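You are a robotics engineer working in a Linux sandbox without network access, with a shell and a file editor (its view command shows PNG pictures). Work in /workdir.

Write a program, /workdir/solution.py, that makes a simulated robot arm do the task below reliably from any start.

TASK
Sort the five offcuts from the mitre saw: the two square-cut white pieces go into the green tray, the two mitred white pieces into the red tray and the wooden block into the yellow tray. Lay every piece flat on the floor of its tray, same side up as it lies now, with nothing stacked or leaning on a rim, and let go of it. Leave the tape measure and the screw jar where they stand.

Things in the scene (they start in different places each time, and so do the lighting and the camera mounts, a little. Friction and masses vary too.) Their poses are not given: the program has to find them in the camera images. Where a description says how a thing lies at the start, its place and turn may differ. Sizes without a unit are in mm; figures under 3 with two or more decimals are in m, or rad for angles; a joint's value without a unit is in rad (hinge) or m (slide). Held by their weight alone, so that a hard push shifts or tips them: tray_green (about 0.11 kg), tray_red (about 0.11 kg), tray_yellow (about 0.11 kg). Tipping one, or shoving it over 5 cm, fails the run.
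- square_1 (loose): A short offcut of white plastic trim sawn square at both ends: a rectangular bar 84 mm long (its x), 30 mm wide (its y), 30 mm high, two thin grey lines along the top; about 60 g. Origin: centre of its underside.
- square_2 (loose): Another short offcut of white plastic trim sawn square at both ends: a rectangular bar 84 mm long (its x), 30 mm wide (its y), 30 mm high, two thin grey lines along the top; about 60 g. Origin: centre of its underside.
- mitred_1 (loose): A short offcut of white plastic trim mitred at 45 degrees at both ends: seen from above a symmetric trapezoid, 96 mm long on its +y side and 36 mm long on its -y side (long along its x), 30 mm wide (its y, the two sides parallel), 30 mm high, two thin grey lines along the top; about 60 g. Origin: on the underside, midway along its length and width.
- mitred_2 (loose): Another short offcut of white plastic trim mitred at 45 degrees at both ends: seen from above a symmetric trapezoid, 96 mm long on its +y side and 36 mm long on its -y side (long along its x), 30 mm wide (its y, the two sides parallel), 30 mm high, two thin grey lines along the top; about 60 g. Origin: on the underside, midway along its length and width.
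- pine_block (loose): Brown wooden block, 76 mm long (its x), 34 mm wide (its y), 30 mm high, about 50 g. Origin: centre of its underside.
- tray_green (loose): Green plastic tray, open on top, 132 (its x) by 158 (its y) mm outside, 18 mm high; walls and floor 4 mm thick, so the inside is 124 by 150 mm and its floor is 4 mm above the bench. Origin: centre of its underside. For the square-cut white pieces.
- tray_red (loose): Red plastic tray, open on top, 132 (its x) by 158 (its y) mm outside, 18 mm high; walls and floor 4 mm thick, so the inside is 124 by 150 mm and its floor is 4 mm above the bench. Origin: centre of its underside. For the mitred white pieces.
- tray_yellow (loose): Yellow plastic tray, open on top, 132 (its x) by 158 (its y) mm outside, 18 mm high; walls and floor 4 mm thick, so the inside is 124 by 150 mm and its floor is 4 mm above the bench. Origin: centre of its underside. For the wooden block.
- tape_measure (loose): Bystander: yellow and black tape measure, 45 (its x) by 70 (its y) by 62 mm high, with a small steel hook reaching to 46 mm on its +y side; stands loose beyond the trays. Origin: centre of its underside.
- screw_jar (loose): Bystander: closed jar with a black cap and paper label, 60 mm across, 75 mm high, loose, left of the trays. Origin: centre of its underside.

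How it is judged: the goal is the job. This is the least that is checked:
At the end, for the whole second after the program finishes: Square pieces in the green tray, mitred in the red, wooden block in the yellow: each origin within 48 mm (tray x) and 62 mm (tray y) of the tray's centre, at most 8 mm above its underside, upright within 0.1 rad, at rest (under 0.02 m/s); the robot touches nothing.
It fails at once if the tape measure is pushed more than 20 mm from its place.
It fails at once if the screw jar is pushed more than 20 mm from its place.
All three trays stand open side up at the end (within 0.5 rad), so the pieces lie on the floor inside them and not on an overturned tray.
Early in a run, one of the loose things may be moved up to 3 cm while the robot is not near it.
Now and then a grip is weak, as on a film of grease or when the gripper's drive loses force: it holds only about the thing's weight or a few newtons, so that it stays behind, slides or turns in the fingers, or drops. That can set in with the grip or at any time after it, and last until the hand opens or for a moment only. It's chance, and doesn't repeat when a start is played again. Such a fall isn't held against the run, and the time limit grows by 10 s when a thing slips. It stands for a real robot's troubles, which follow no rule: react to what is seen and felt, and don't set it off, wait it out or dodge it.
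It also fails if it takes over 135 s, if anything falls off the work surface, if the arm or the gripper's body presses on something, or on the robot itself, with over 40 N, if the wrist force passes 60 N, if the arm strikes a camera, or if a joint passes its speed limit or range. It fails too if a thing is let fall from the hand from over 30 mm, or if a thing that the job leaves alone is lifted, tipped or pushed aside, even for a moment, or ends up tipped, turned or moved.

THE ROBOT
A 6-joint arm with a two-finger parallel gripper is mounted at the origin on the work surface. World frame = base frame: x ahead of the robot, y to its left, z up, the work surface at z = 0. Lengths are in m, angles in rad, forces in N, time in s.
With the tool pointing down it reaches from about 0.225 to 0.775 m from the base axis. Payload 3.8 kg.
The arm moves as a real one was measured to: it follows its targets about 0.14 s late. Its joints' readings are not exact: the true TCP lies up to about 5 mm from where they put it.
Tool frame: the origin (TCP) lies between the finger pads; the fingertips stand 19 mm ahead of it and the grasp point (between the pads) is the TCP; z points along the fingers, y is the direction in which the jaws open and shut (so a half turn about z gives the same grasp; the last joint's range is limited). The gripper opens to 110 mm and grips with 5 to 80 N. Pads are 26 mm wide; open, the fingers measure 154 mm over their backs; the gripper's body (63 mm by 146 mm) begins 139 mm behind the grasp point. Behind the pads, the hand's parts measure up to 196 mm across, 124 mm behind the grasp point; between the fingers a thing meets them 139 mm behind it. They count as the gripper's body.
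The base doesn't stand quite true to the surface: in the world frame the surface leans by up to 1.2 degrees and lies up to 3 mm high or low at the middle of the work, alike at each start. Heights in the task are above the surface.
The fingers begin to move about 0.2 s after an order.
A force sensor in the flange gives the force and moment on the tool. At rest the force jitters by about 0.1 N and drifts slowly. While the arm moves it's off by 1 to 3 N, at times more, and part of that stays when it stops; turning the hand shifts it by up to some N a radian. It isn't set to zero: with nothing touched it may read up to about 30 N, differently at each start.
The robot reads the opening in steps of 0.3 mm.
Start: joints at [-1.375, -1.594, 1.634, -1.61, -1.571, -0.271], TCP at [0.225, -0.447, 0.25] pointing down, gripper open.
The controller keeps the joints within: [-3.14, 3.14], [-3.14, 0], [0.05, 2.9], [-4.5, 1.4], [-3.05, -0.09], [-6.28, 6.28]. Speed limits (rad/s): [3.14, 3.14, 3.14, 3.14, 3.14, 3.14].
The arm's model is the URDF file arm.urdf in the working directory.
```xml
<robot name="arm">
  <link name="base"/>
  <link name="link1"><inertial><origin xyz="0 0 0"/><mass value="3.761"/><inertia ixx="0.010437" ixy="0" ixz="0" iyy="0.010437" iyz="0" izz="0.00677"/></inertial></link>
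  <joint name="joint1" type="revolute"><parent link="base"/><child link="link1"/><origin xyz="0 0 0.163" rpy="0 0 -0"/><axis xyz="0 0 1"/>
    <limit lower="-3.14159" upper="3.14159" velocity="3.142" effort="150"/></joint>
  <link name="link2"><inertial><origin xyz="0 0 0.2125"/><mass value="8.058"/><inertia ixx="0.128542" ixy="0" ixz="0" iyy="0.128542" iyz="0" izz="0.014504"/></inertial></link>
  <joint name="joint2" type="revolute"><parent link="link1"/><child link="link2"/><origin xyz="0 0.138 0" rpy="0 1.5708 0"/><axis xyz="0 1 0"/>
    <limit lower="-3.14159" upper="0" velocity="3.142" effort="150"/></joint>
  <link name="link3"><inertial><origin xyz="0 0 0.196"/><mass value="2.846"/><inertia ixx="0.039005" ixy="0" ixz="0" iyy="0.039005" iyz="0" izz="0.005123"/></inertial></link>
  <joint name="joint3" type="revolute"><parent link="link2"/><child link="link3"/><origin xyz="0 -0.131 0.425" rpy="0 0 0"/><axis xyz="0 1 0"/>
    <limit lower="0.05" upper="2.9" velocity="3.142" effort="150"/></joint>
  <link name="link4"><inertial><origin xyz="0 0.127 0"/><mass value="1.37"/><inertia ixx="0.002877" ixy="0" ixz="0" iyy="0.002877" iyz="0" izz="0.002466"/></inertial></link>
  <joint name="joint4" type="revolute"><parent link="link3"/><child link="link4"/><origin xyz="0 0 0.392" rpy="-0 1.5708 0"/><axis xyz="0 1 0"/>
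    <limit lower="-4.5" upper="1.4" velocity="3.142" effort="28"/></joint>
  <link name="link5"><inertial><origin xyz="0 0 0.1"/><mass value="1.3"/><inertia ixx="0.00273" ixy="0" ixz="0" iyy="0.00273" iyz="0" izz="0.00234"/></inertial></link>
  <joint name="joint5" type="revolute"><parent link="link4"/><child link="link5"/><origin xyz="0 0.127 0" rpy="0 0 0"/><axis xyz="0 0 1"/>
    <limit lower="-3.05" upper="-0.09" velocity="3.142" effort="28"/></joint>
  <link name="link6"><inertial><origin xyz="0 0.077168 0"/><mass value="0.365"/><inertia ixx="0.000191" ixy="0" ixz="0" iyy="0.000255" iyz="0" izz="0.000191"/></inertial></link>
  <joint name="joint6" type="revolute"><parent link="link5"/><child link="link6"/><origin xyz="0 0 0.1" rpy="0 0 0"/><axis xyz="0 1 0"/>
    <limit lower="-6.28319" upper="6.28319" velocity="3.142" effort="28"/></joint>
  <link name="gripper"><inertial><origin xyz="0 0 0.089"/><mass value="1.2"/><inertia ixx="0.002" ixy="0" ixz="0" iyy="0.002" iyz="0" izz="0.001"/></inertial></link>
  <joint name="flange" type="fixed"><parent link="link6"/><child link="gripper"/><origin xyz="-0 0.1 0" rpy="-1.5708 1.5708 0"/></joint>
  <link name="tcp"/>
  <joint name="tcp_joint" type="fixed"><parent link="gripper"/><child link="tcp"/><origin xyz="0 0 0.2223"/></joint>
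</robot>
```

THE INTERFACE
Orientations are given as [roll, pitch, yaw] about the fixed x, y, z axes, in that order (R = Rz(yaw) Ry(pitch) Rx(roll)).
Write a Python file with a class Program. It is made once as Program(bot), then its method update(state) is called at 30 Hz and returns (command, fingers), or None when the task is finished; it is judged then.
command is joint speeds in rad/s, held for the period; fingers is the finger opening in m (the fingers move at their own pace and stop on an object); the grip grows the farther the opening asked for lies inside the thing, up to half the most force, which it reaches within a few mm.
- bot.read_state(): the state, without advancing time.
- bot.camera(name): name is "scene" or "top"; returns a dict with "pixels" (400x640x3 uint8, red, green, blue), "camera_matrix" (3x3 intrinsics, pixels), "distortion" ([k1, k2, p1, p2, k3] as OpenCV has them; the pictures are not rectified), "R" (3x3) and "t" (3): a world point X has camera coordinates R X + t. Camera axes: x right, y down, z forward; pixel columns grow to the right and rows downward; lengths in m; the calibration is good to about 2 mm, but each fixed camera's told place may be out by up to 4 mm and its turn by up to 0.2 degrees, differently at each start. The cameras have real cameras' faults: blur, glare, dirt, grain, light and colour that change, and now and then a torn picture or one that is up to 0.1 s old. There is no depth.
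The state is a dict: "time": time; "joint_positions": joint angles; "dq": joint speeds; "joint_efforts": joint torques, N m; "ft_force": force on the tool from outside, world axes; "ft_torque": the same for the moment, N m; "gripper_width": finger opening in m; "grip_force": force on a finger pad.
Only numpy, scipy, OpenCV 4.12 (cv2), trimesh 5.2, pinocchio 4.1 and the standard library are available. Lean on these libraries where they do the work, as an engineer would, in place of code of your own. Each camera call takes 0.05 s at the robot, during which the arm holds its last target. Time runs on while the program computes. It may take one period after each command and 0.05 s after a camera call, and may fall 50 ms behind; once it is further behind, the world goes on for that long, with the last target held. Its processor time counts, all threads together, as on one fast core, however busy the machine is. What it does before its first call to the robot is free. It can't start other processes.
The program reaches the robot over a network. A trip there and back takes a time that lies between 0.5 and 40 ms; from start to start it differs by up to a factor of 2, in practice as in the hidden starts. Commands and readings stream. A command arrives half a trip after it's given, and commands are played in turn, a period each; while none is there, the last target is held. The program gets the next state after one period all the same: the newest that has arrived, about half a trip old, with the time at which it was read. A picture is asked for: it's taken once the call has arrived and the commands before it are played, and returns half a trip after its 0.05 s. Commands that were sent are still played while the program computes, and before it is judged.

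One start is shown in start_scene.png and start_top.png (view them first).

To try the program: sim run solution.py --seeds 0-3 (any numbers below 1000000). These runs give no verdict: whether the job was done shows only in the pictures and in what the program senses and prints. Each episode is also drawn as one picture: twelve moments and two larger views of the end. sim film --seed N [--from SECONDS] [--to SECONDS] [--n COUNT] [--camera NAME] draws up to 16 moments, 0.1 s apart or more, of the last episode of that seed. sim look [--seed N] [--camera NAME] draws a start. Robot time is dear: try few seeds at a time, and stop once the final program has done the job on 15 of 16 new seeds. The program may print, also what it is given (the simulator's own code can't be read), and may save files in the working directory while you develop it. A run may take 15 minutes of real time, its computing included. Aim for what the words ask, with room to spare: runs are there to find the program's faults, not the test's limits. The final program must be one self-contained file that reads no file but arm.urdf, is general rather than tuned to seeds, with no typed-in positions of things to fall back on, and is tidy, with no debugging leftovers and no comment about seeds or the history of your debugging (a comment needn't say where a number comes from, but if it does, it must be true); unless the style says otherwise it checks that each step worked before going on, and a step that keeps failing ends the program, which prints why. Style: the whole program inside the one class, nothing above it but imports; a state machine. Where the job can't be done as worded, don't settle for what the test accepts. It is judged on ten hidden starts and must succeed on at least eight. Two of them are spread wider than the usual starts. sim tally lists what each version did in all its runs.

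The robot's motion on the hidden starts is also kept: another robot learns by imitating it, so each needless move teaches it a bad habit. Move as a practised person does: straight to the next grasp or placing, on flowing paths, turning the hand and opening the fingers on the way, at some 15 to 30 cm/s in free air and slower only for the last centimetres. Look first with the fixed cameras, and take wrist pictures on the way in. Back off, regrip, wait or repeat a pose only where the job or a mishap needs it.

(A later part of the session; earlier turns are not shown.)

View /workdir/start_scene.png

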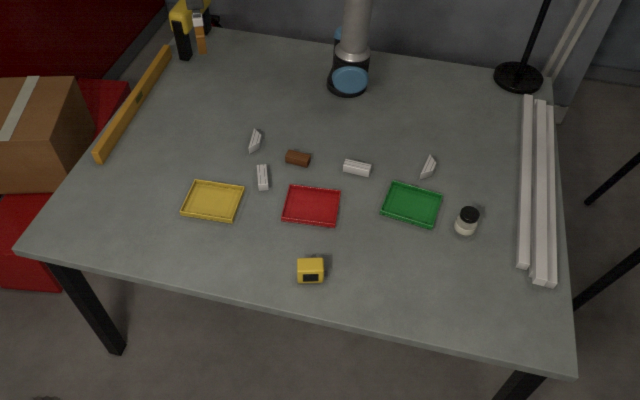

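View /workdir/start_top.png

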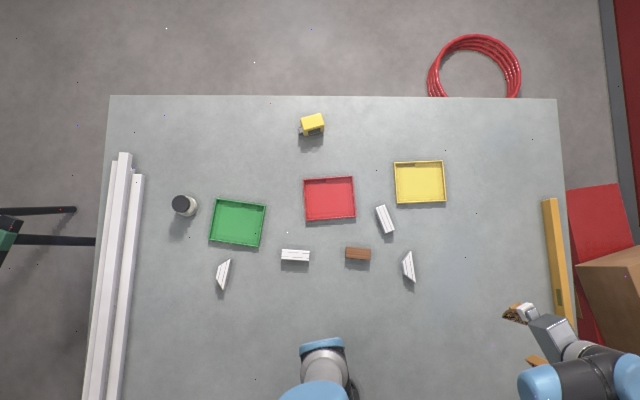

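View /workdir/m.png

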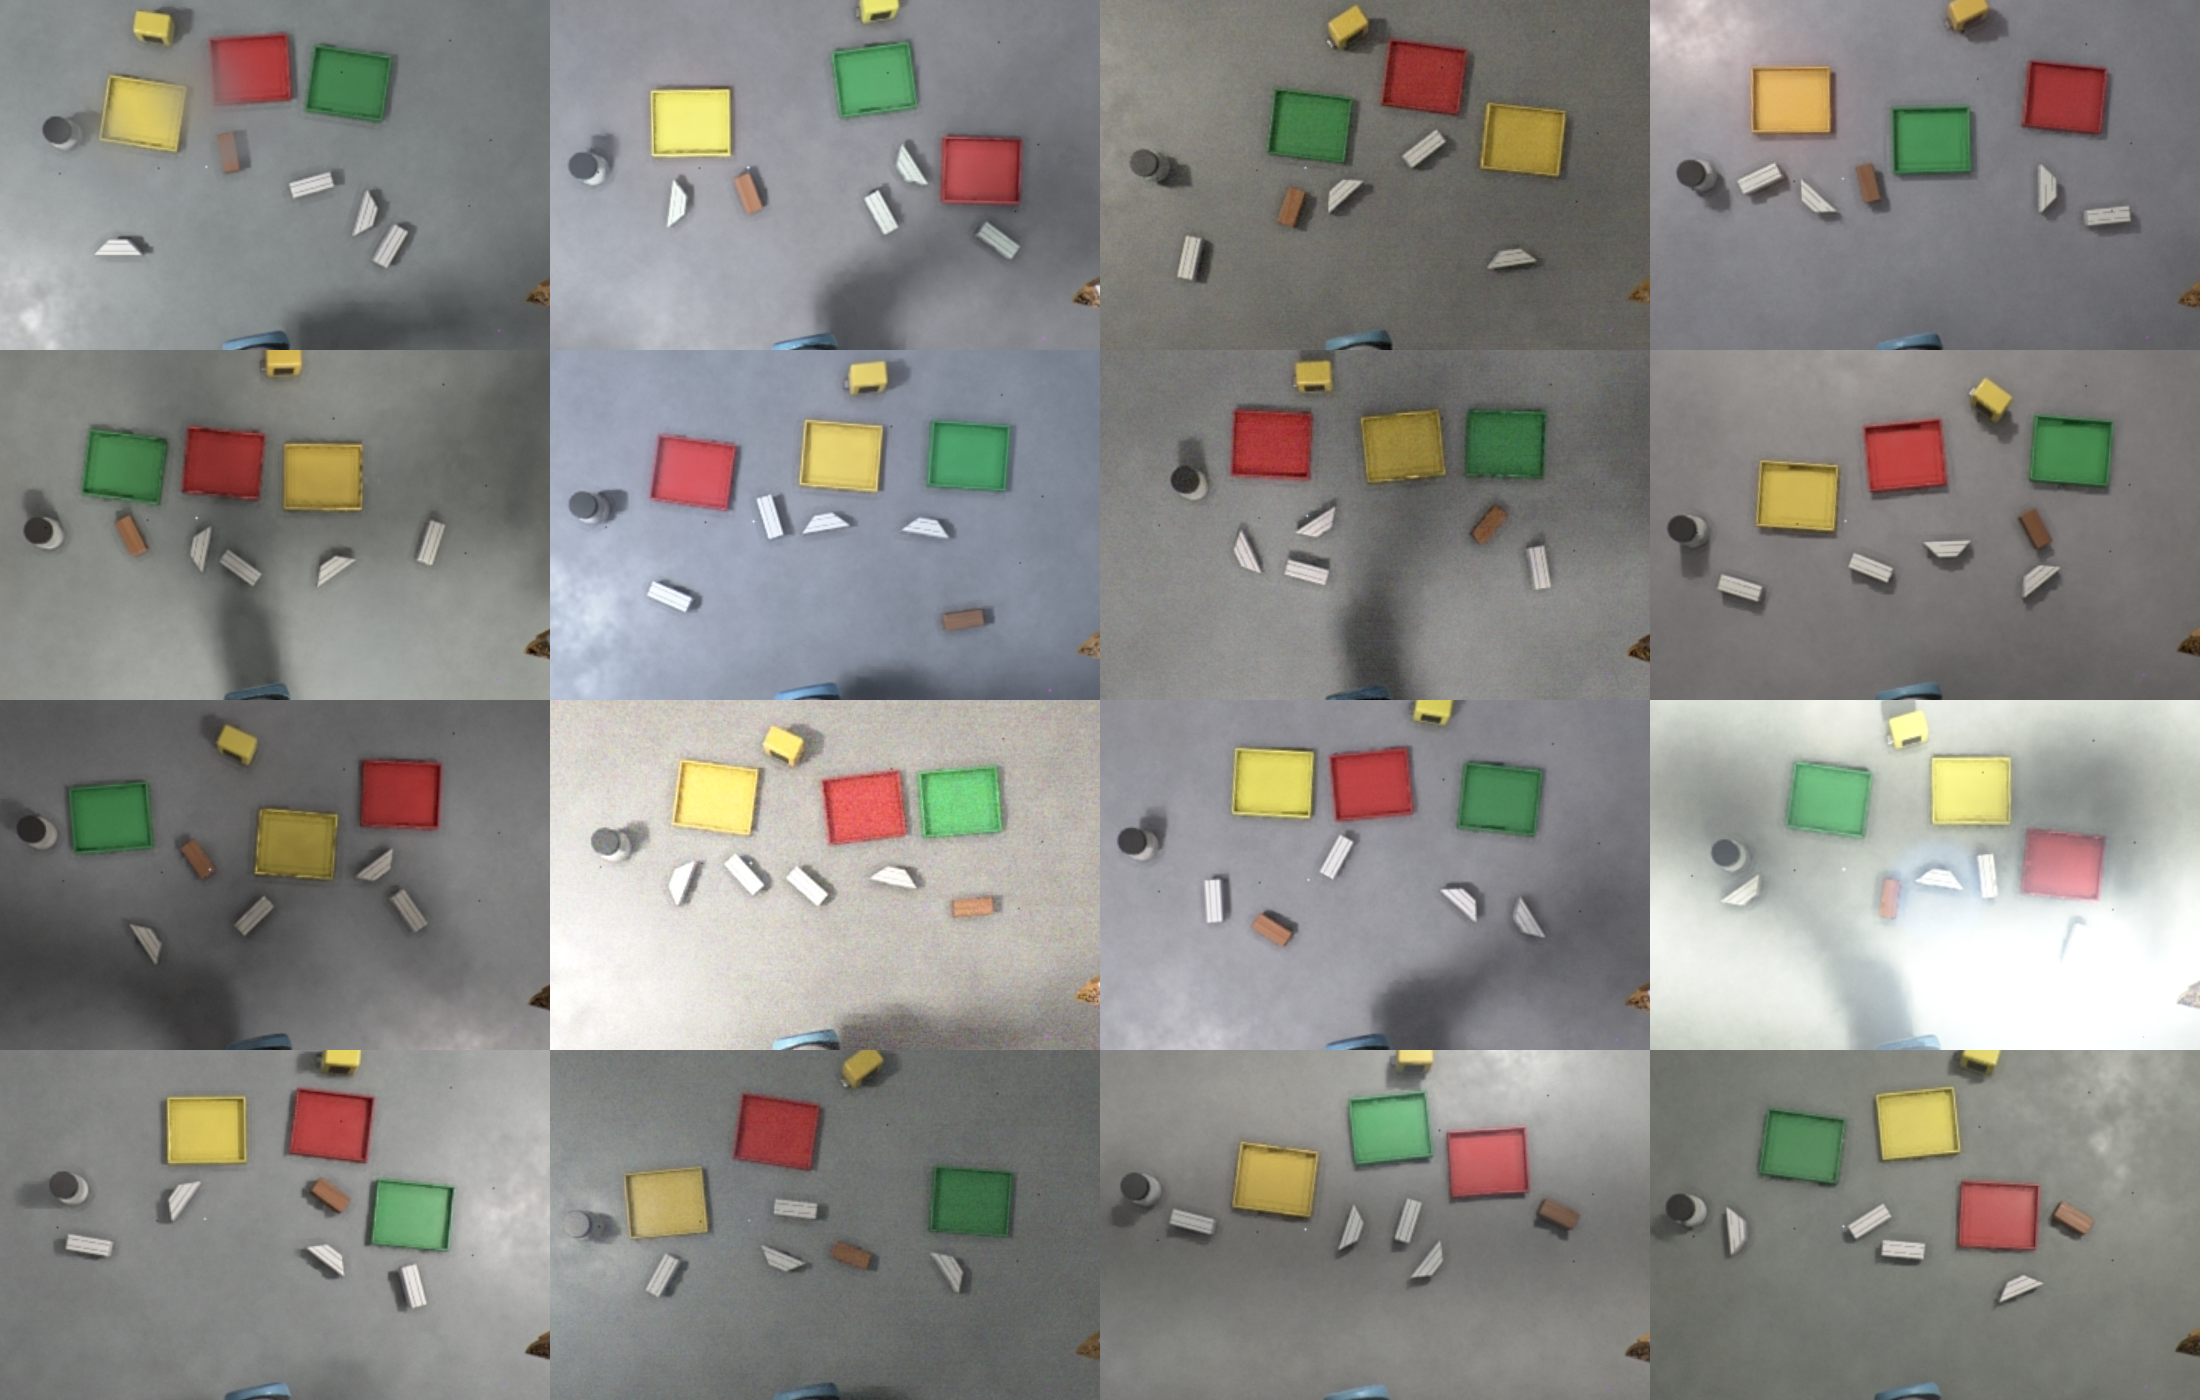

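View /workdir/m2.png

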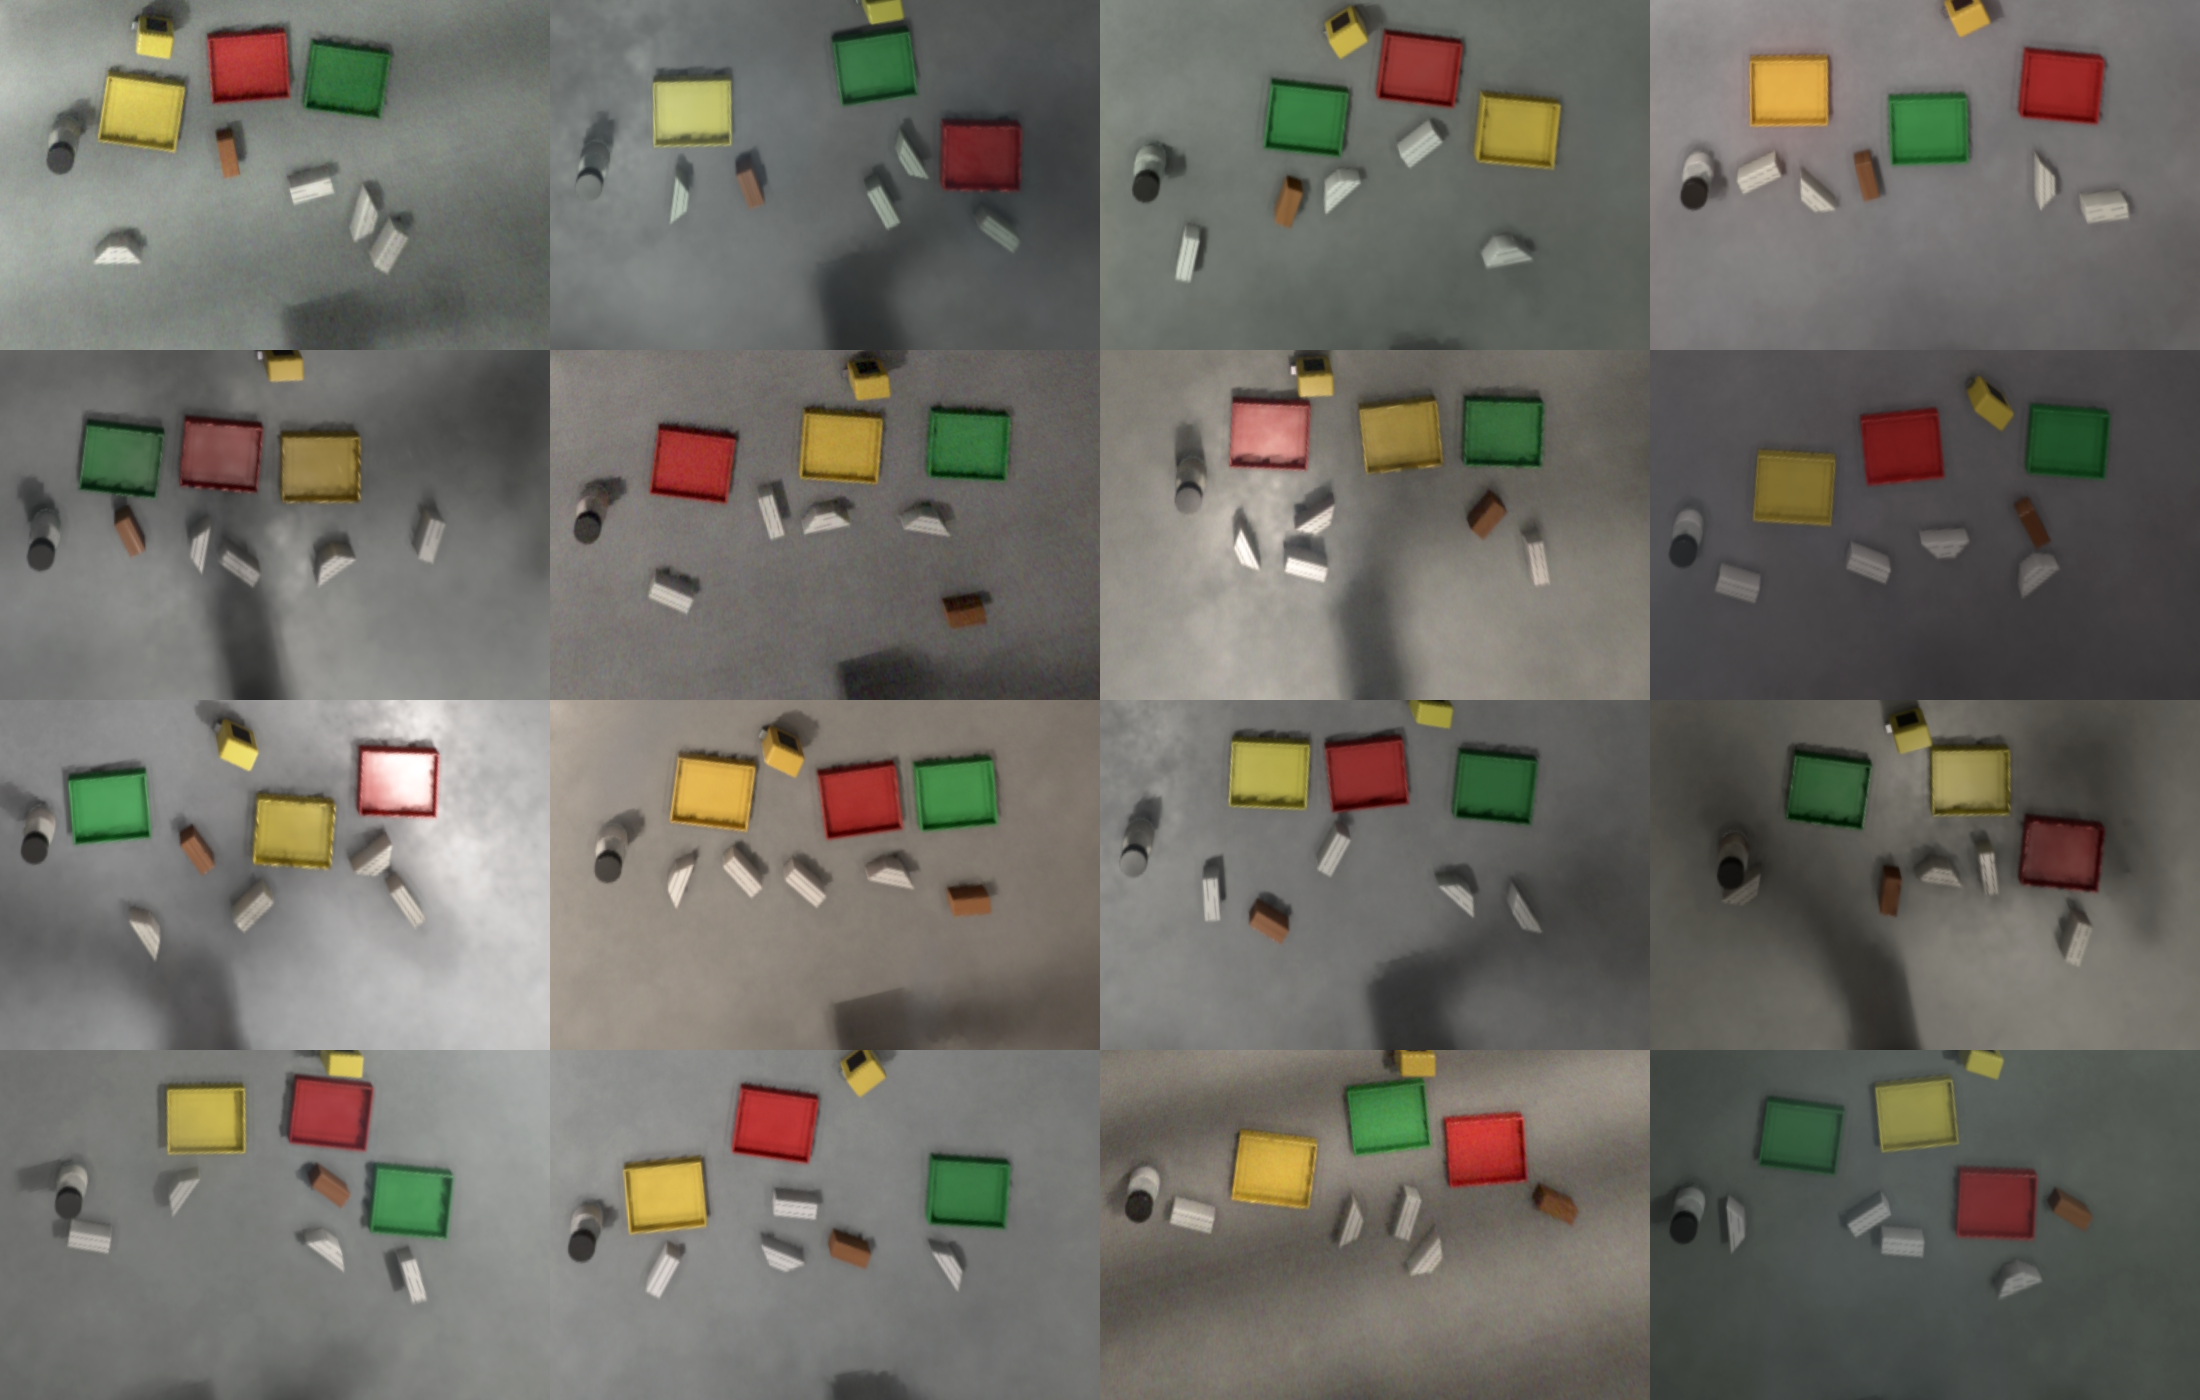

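```bash
cd /workdir; cat > probe2.py <<'E'
import numpy as np, pickle, pinocchio as pin, cv2
class Program:
    def __init__(s,bot):
        s.m=pin.buildModelFromUrdf('arm.urdf'); s.d=s.m.createData(); s.f=s.m.getFrameId('tcp')
        s.bot=bot; s.q=None; s.g=s.run(); s.log=[]; s.w=0.11; s.pics=[]
    def fk(s,q):
        pin.framesForwardKinematics(s.m,s.d,q); return s.d.oMf[s.f].copy()
    def ik(s,p):
        q=s.q.copy(); R=pin.rpy.rpyToMatrix(np.pi,0,p[3])
        for i in range(4):
            M=s.fk(q); e=np.r_[p[:3]-M.translation,pin.log3(R@M.rotation.T)]
            q+=np.linalg.solve(pin.computeFrameJacobian(s.m,s.d,q,s.f,pin.LOCAL_WORLD_ALIGNED),e)
        return q
    def go(s,p,v=0.3):
        p=np.array(p,float);a=s.p.copy(); n=int(30*max(0.5,1.5*np.linalg.norm((p-a)[:3])/v,abs(p[3]-a[3])))
        for i in range(1,n+1):
            u=i/n; s.p=a+(p-a)*u*u*(3-2*u); yield
    def wait(s,n):
        for i in range(n): yield
    def run(s):
        print(s.p, s.fk(s.q).rotation)
        y0=s.p[3]
        yield from s.go([0.42,0,0.55,y0]); yield from s.wait(10)
        s.pics.append((s.bot.camera('scene'),s.bot.camera('top'),s.st))
        yield from s.go([0.70,0.1,0.35,0 if abs(y0)<1.6 else np.sign(y0)*np.pi]); yield from s.wait(10)
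        s.pics.append((s.bot.camera('scene'),s.bot.camera('top'),s.st))
        s.w=0.04; yield from s.wait(35)
        s.pics.append((s.bot.camera('scene'),s.bot.camera('top'),s.st))
        s.w=0.0
        y0=s.p[3]
        for x,y in [(0.70,-0.32),(0.45,-0.38),(0.3,0),(0.46,0.33),(0.60,0.02-0.04)]:
            yield from s.go([x,y,0.11,y0]); yield from s.go([x,y,0.033,y0]); yield from s.wait(8)
            f0=s.st['ft_force'].copy()
            while s.st['ft_force'][2]-f0[2]<4 and s.p[2]>0: 
                s.p[2]-=0.012/30; yield
            print(x,y,'cmd',s.p[2],'meas',s.fk(s.st['joint_positions']).translation)
            yield from s.wait(8)
            print(' F',s.st['ft_force']-f0,s.fk(s.st['joint_positions']).translation)
            yield from s.go([x,y,0.11,y0])
    def update(s,st):
        s.st=st
        if s.q is None:
            s.q=st['joint_positions'].copy(); M=s.fk(s.q); s.p=np.r_[M.translation,np.arctan2(M.rotation[1,0],M.rotation[0,0])]
        try: next(s.g)
        except StopIteration:
            pickle.dump((s.log,s.pics),open('probe2.pkl','wb')); return None
        q=s.ik(s.p); v=(q-s.q)*30; s.q=q
        s.log.append(np.r_[st['time'],s.p,s.fk(st['joint_positions']).translation,st['ft_force'],st['gripper_width'],s.w,st['grip_force']])
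        return v,s.w
E
sim run probe2.py --seeds 0; python3 -c "import matplotlib; print('mpl')"
python3 - <<'E'
import pickle,cv2,numpy as np
log,pics=pickle.load(open('probe2.pkl','rb'))
cv2.imwrite('m.png',cv2.resize(np.vstack([np.hstack([a['pixels'],b['pixels']]) for a,b,_ in pics])[...,::-1],None,fx=1.5,fy=1.5,interpolation=cv2.INTER_CUBIC))
E
```

View /workdir/m.png

```text
seed 0: ran (30.97 s)
  peaks (forces smoothed over 0.04 s; joint_speed as a share of its limit): {'wrist_N': 29.84, 'joint_speed': 0.29}
  printed:
    [ 0.22500825 -0.44648983  0.25008623  2.03761298] [[-4.50045825e-01  8.93005462e-01 -8.02893552e-06]
     [ 8.93005461e-01  4.50045825e-01  3.98572893e-05]
     [ 3.92061660e-05  1.07677234e-05 -9.99999999e-01]]
    0.7 -0.32 cmd 0.020199999999999982 meas [ 0.70007369 -0.32002663  0.02187285]
     F [-3.94807851  2.59321062 10.55836151] [ 0.70024499 -0.3201525   0.02141154]
    0.45 -0.38 cmd 0.016999999999999973 meas [ 0.45008607 -0.38008271  0.01872097]
     F [-4.83504291  5.2174985  18.04146733] [ 0.4502557  -0.38027653  0.01809164]
    0.3 0 cmd 0.01619999999999997 meas [ 3.00102980e-01 -3.98476067e-05  1.78435592e-02]
     F [-9.23216033  3.77383588 28.53951474] [ 3.00450016e-01 -2.10853267e-04  1.68927544e-02]
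    0.46 0.33 cmd 0.021399999999999985 meas [0.46005458 0.33003924 0.02301051]
     F [-5.29332683 -3.05132445 16.88253372] [0.46029669 0.33016762 0.02234992]
    0.6 -0.02 cmd 0.01979999999999998 meas [ 0.60014103 -0.02003039  0.02155873]
     F [-7.17435319  1.23499625 18.24887175] [ 0.60038123 -0.02004666  0.02095785]
seed 0 drawn, picture: /workdir/pics/film_17_0.png
1 run
Traceback (most recent call last):
  File "<string>", line 1, in <module>
    import matplotlib; print('mpl')
    ^^^^^^^^^^^^^^^^^
ModuleNotFoundError: No module named 'matplotlib'
```

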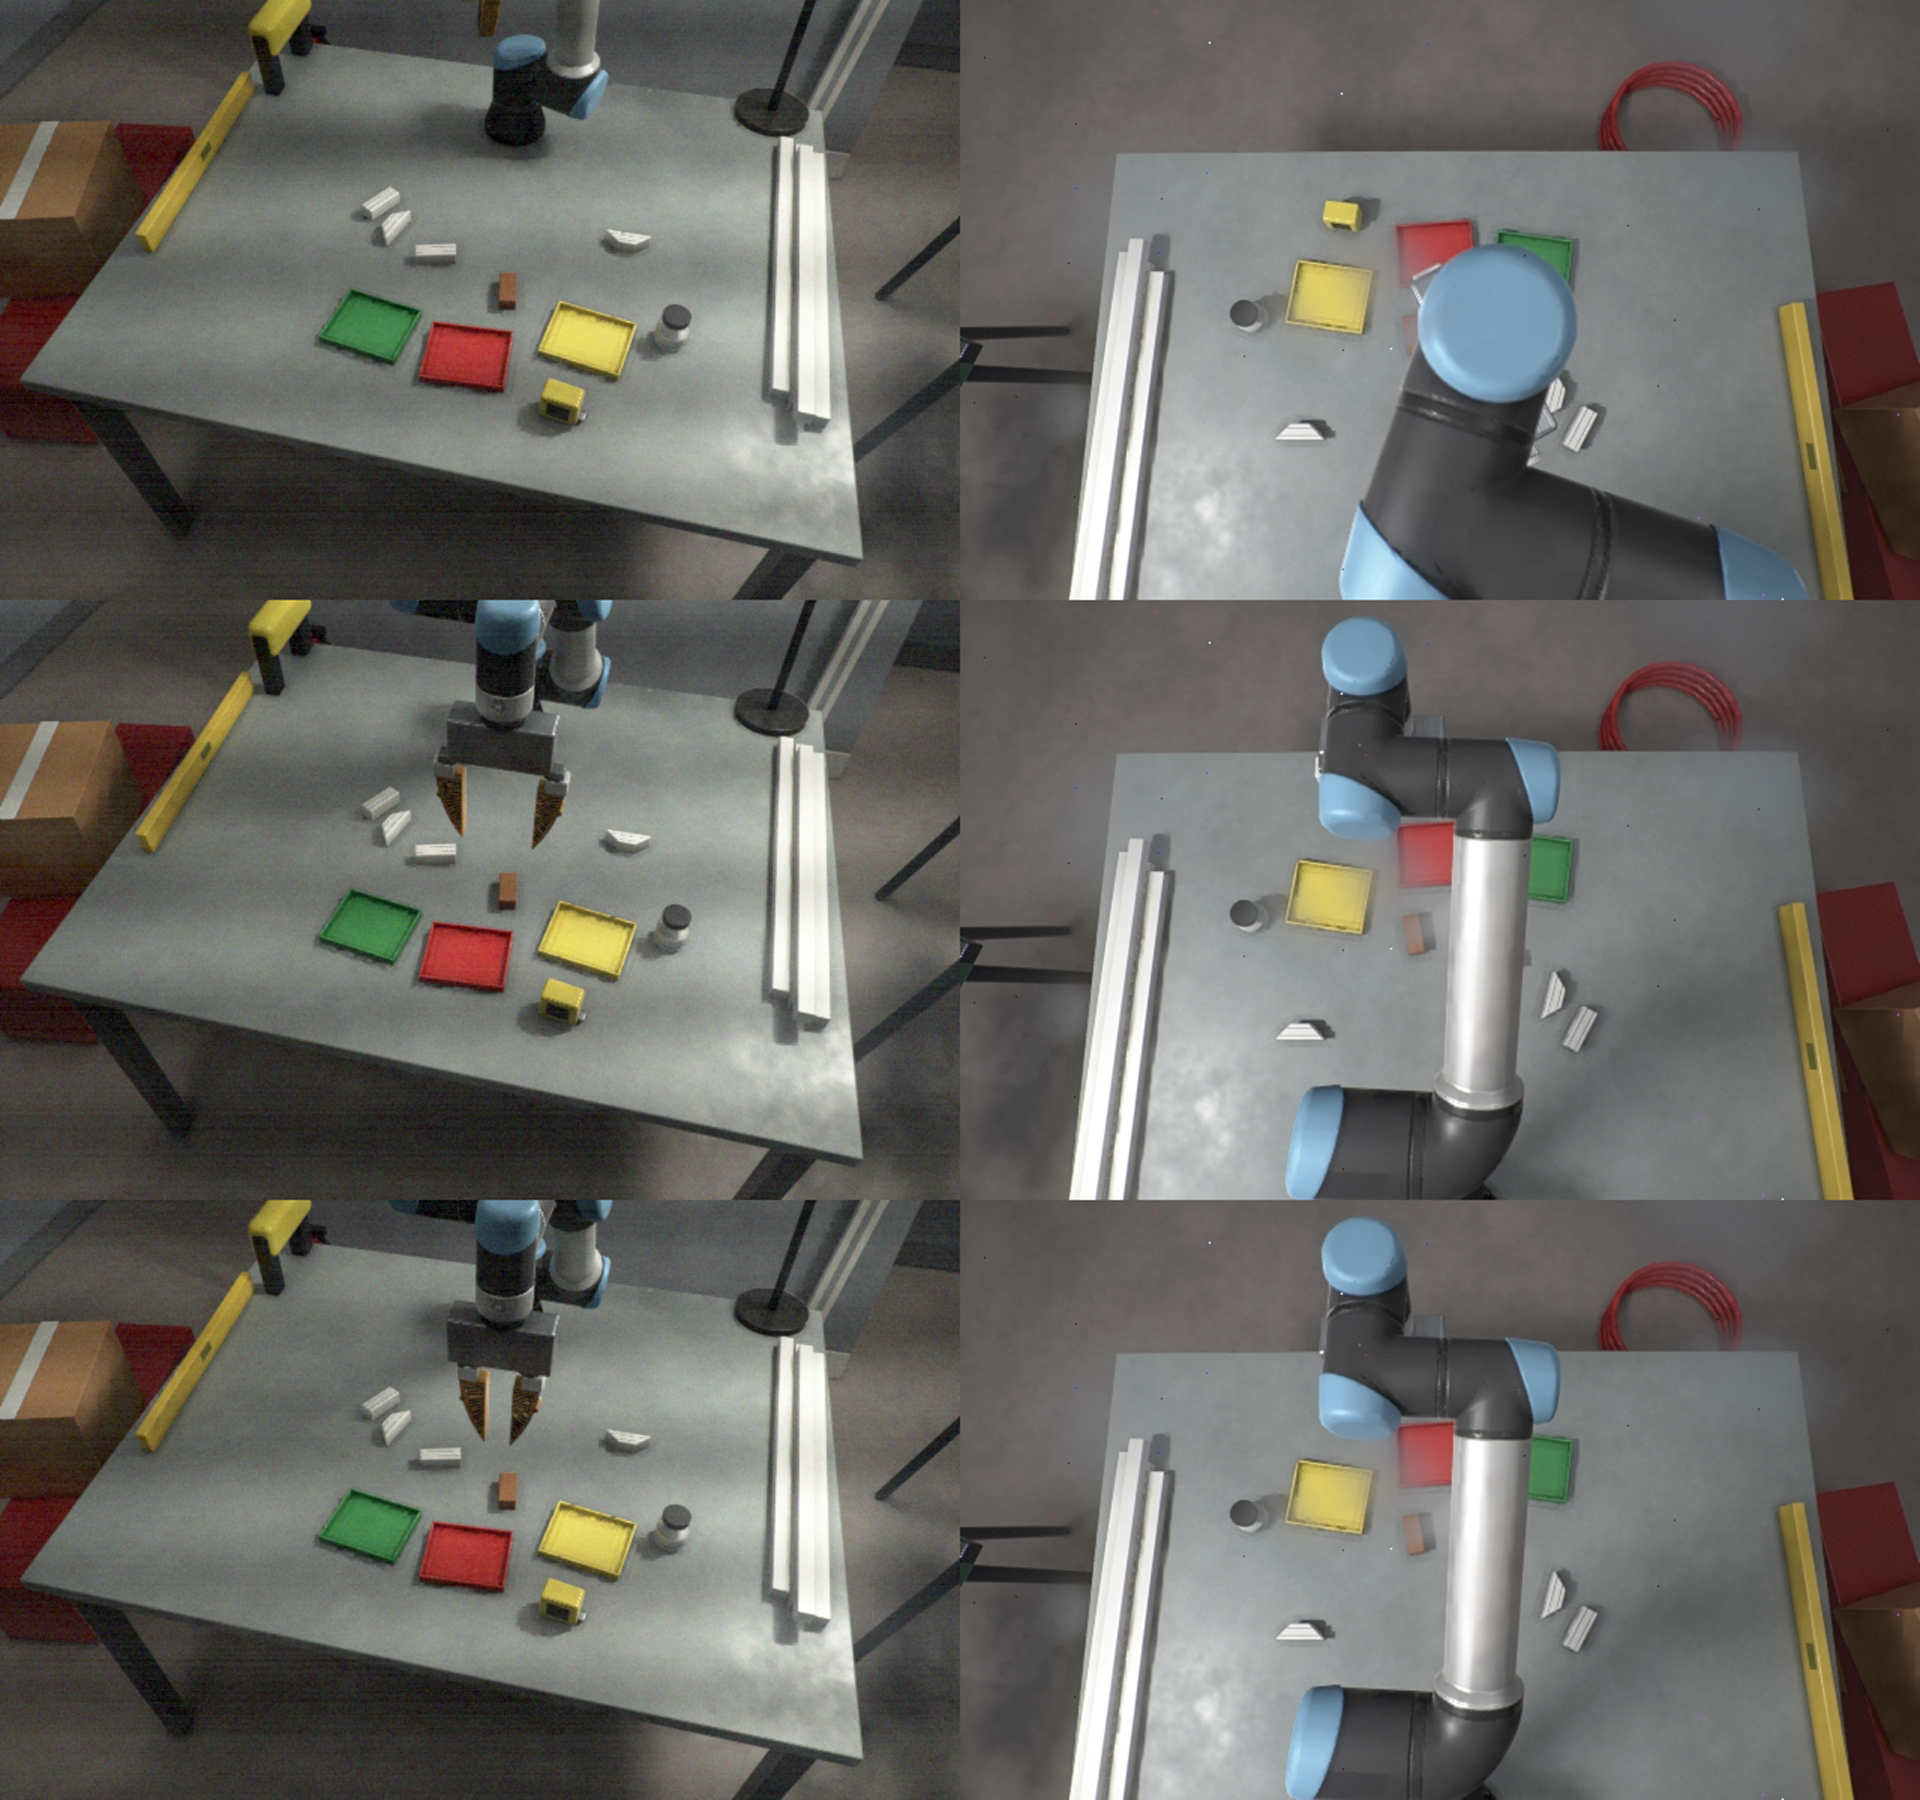

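```bash
cd /workdir; python3 - <<'E'
import pickle,cv2,numpy as np
np.set_printoptions(precision=4,suppress=True,linewidth=200)
log,pics=pickle.load(open('probe2.pkl','rb')); L=np.array(log)
print([p[2]['time'] for p in pics])
i=np.argmax(L[:,12]<0.1); print(L[i-2:i+60:2][:,[0,11,12,13]])
print(L[0:130:4][:,:11])
i=np.argmin(np.where(L[:,0]<14,L[:,3],1)); print(L[i-14:i+12][:,[0,3,7,8,9,10]])
cv2.imwrite('m.png',np.hstack([cv2.resize(pics[k][0]['pixels'][60:180,270:400,::-1],None,fx=7,fy=7,interpolation=cv2.INTER_CUBIC) for k in (1,2)]))
E
```

View /workdir/m.png

```text
[3.1667, 5.3667, 6.6333]
[[5.3    0.11   0.11   0.    ]
 [5.3667 0.11   0.04   0.    ]
 [5.5333 0.11   0.04   0.    ]
 [5.6    0.11   0.04   0.    ]
 [5.6667 0.11   0.04   0.    ]
 [5.7333 0.0957 0.04   0.    ]
 [5.8    0.0712 0.04   0.    ]
 [5.8667 0.0489 0.04   0.    ]
 [5.9333 0.042  0.04   0.    ]
 [6.     0.0405 0.04   0.    ]
 [6.0667 0.0402 0.04   0.    ]
 [6.1333 0.0399 0.04   0.    ]
 [6.2    0.0399 0.04   0.    ]
 [6.2667 0.0399 0.04   0.    ]
 [6.3333 0.0399 0.04   0.    ]
 [6.4    0.0399 0.04   0.    ]
 [6.4667 0.0399 0.04   0.    ]
 [6.5333 0.0399 0.04   0.    ]
 [6.6    0.0399 0.04   0.    ]
 [6.775  0.0399 0.     0.    ]
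 [6.8417 0.0399 0.     0.    ]
 [6.9083 0.0399 0.     0.    ]
 [6.975  0.0352 0.     0.    ]
 [7.0417 0.0143 0.     0.    ]
 [7.1083 0.0036 0.     0.    ]
 [7.175  0.0009 0.     0.    ]
 [7.2417 0.0006 0.     0.    ]
 [7.3083 0.0006 0.     0.    ]
 [7.375  0.0006 0.     0.    ]
 [7.4417 0.0006 0.     0.    ]
 [7.5083 0.0006 0.     0.    ]]
[[  0.       0.2251  -0.4463   0.2502   2.0376   0.225   -0.4465   0.2501   7.6388  14.6478 -24.5328]
 [  0.1333   0.227   -0.442    0.2531   2.0376   0.2252  -0.4461   0.2503   7.2861  13.9883 -24.6289]
 [  0.2667   0.2311  -0.4325   0.2595   2.0376   0.2267  -0.4426   0.2526   7.368   13.6015 -25.291 ]
 [  0.4      0.2373  -0.4184   0.269    2.0376   0.2303  -0.4343   0.2582   6.5561  14.0306 -24.3679]
 [  0.5333   0.2453  -0.4001   0.2813   2.0376   0.2361  -0.4212   0.2671   7.0137  15.0187 -26.6781]
 [  0.6667   0.2548  -0.3782   0.296    2.0376   0.2438  -0.4039   0.2787   6.948   14.7628 -24.5266]
 [  0.8      0.2657  -0.3533   0.3127   2.0376   0.253   -0.3829   0.2929   6.5274  14.5431 -25.6548]
 [  0.9333   0.2776  -0.326    0.331    2.0376   0.2637  -0.3588   0.3091   6.9601  13.7991 -26.6862]
 [  1.0667   0.2904  -0.2969   0.3506   2.0376   0.2754  -0.3321   0.3271   7.0367  16.0137 -24.8564]
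 [  1.2      0.3037  -0.2663   0.3711   2.0376   0.2881  -0.3034   0.3464   8.6569  15.6575 -25.6039]
 [  1.3333   0.3173  -0.2351   0.3921   2.0376   0.3013  -0.2733   0.3667   5.6997  14.7921 -25.4506]
 [  1.4667   0.3311  -0.2036   0.4133   2.0376   0.3149  -0.2423   0.3876   7.5322  14.4409 -25.2348]
 [  1.6      0.3447  -0.1724   0.4342   2.0376   0.3287  -0.2109   0.4086   7.5466  15.937  -24.6064]
 [  1.7333   0.3579  -0.1422   0.4545   2.0376   0.3423  -0.1797   0.4296   8.6364  15.5624 -24.9699]
 [  1.8667   0.3705  -0.1134   0.4738   2.0376   0.3555  -0.1493   0.4501   8.2009  14.4425 -24.7768]
 [  2.       0.3821  -0.0867   0.4918   2.0376   0.3681  -0.1202   0.4696   7.457   14.3781 -24.4421]
 [  2.1333   0.3927  -0.0625   0.508    2.0376   0.3799  -0.0931   0.4879   7.0219  14.9885 -24.0114]
 [  2.2667   0.4019  -0.0415   0.5221   2.0376   0.3906  -0.0683   0.5045   7.1713  15.3714 -23.7381]
 [  2.4      0.4094  -0.0242   0.5338   2.0376   0.4     -0.0466   0.5191   7.5749  14.826  -25.5605]
 [  2.5333   0.4151  -0.0111   0.5425   2.0376   0.4079  -0.0285   0.5312   5.0927  14.6097 -24.0996]
 [  2.6667   0.4187  -0.0029   0.5481   2.0376   0.4139  -0.0144   0.5405   7.441   15.0862 -24.9048]
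 [  2.8      0.42     0.       0.55     2.0376   0.4179  -0.0051   0.5467   8.2793  14.827  -25.3311]
 [  2.9333   0.42     0.       0.55     2.0376   0.4196  -0.001    0.5494   7.9444  15.0933 -24.6917]
 [  3.0667   0.42     0.       0.55     2.0376   0.42    -0.0001   0.5499   7.7495  14.7666 -24.9265]
 [  3.3      0.4212   0.0004   0.5492   2.0422   0.42     0.       0.55     7.8547  14.5859 -25.1504]
 [  3.4333   0.43     0.0036   0.5429   2.0769   0.4213   0.0004   0.5492   6.4921  14.4098 -24.0559]
 [  3.5667   0.4461   0.0093   0.5313   2.1407   0.4286   0.003    0.5441   6.2882  13.1235 -24.0919]
 [  3.7      0.4683   0.0172   0.5155   2.228    0.4431   0.0081   0.5338   5.8711  13.8955 -23.6733]
 [  3.8333   0.495    0.0268   0.4965   2.3331   0.4639   0.0154   0.519    6.1876  14.1176 -23.3983]
 [  3.9667   0.5247   0.0374   0.4752   2.4504   0.4895   0.0245   0.5008   4.1207  14.5397 -25.1609]
 [  4.1      0.556    0.0486   0.4528   2.574    0.5184   0.0347   0.4802   4.2152  13.3581 -24.2756]
 [  4.2333   0.5876   0.0598   0.4303   2.6983   0.5494   0.0458   0.4581   2.4992  12.5854 -23.66  ]
 [  4.3667   0.6178   0.0707   0.4087   2.8177   0.5807   0.057    0.4357   0.3406  14.5035 -25.469 ]]
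[[ 10.475    0.0258   0.0278  -0.9129  11.4894 -24.1561]
 [ 10.5083   0.0254   0.0273  -1.1914  11.5567 -24.1065]
 [ 10.5417   0.025    0.027   -0.9195  11.4072 -24.1529]
 [ 10.575    0.0246   0.0266  -1.5305  11.3128 -23.9837]
 [ 10.6083   0.0242   0.0262  -1.1824  11.0347 -24.3675]
 [ 10.6417   0.0238   0.0257  -1.1215  10.6753 -24.3072]
 [ 10.675    0.0234   0.0253  -1.0639  11.2499 -23.7418]
 [ 10.7083   0.023    0.025   -1.1217  11.1261 -24.0004]
 [ 10.7417   0.0226   0.0245  -1.0473  11.0388 -23.9563]
 [ 10.775    0.0222   0.0242  -1.5814  11.2879 -23.9535]
 [ 10.8083   0.0218   0.0238  -1.5132  11.0827 -23.8842]
 [ 10.8417   0.0214   0.0234  -1.2652  11.3175 -24.2606]
 [ 10.875    0.021    0.023   -1.4272  11.3754 -24.0431]
 [ 10.9083   0.0206   0.0226  -0.616   11.3302 -24.2618]
 [ 10.9417   0.0202   0.0222  -1.1723  11.305  -23.574 ]
 [ 10.975    0.0202   0.0219  -2.0035  11.6554 -20.0138]
 [ 11.0083   0.0202   0.0217  -3.07    12.6849 -17.7372]
 [ 11.0417   0.0202   0.0215  -3.9604  13.1186 -15.5085]
 [ 11.075    0.0202   0.0215  -4.8043  13.5813 -14.5996]
 [ 11.1083   0.0202   0.0214  -5.2192  13.6272 -13.8839]
 [ 11.1417   0.0202   0.0214  -5.5692  13.4672 -13.317 ]
 [ 11.175    0.0202   0.0214  -5.6061  13.6325 -13.543 ]
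 [ 11.2083   0.0202   0.0214  -5.3978  13.9106 -13.3724]
 [ 11.2417   0.0213   0.0214  -5.3426  13.8725 -13.5523]
 [ 11.275    0.0246   0.0214  -5.7973  13.8495 -13.3281]
 [ 11.3083   0.0295   0.0215  -5.2247  13.5086 -14.476 ]]
```

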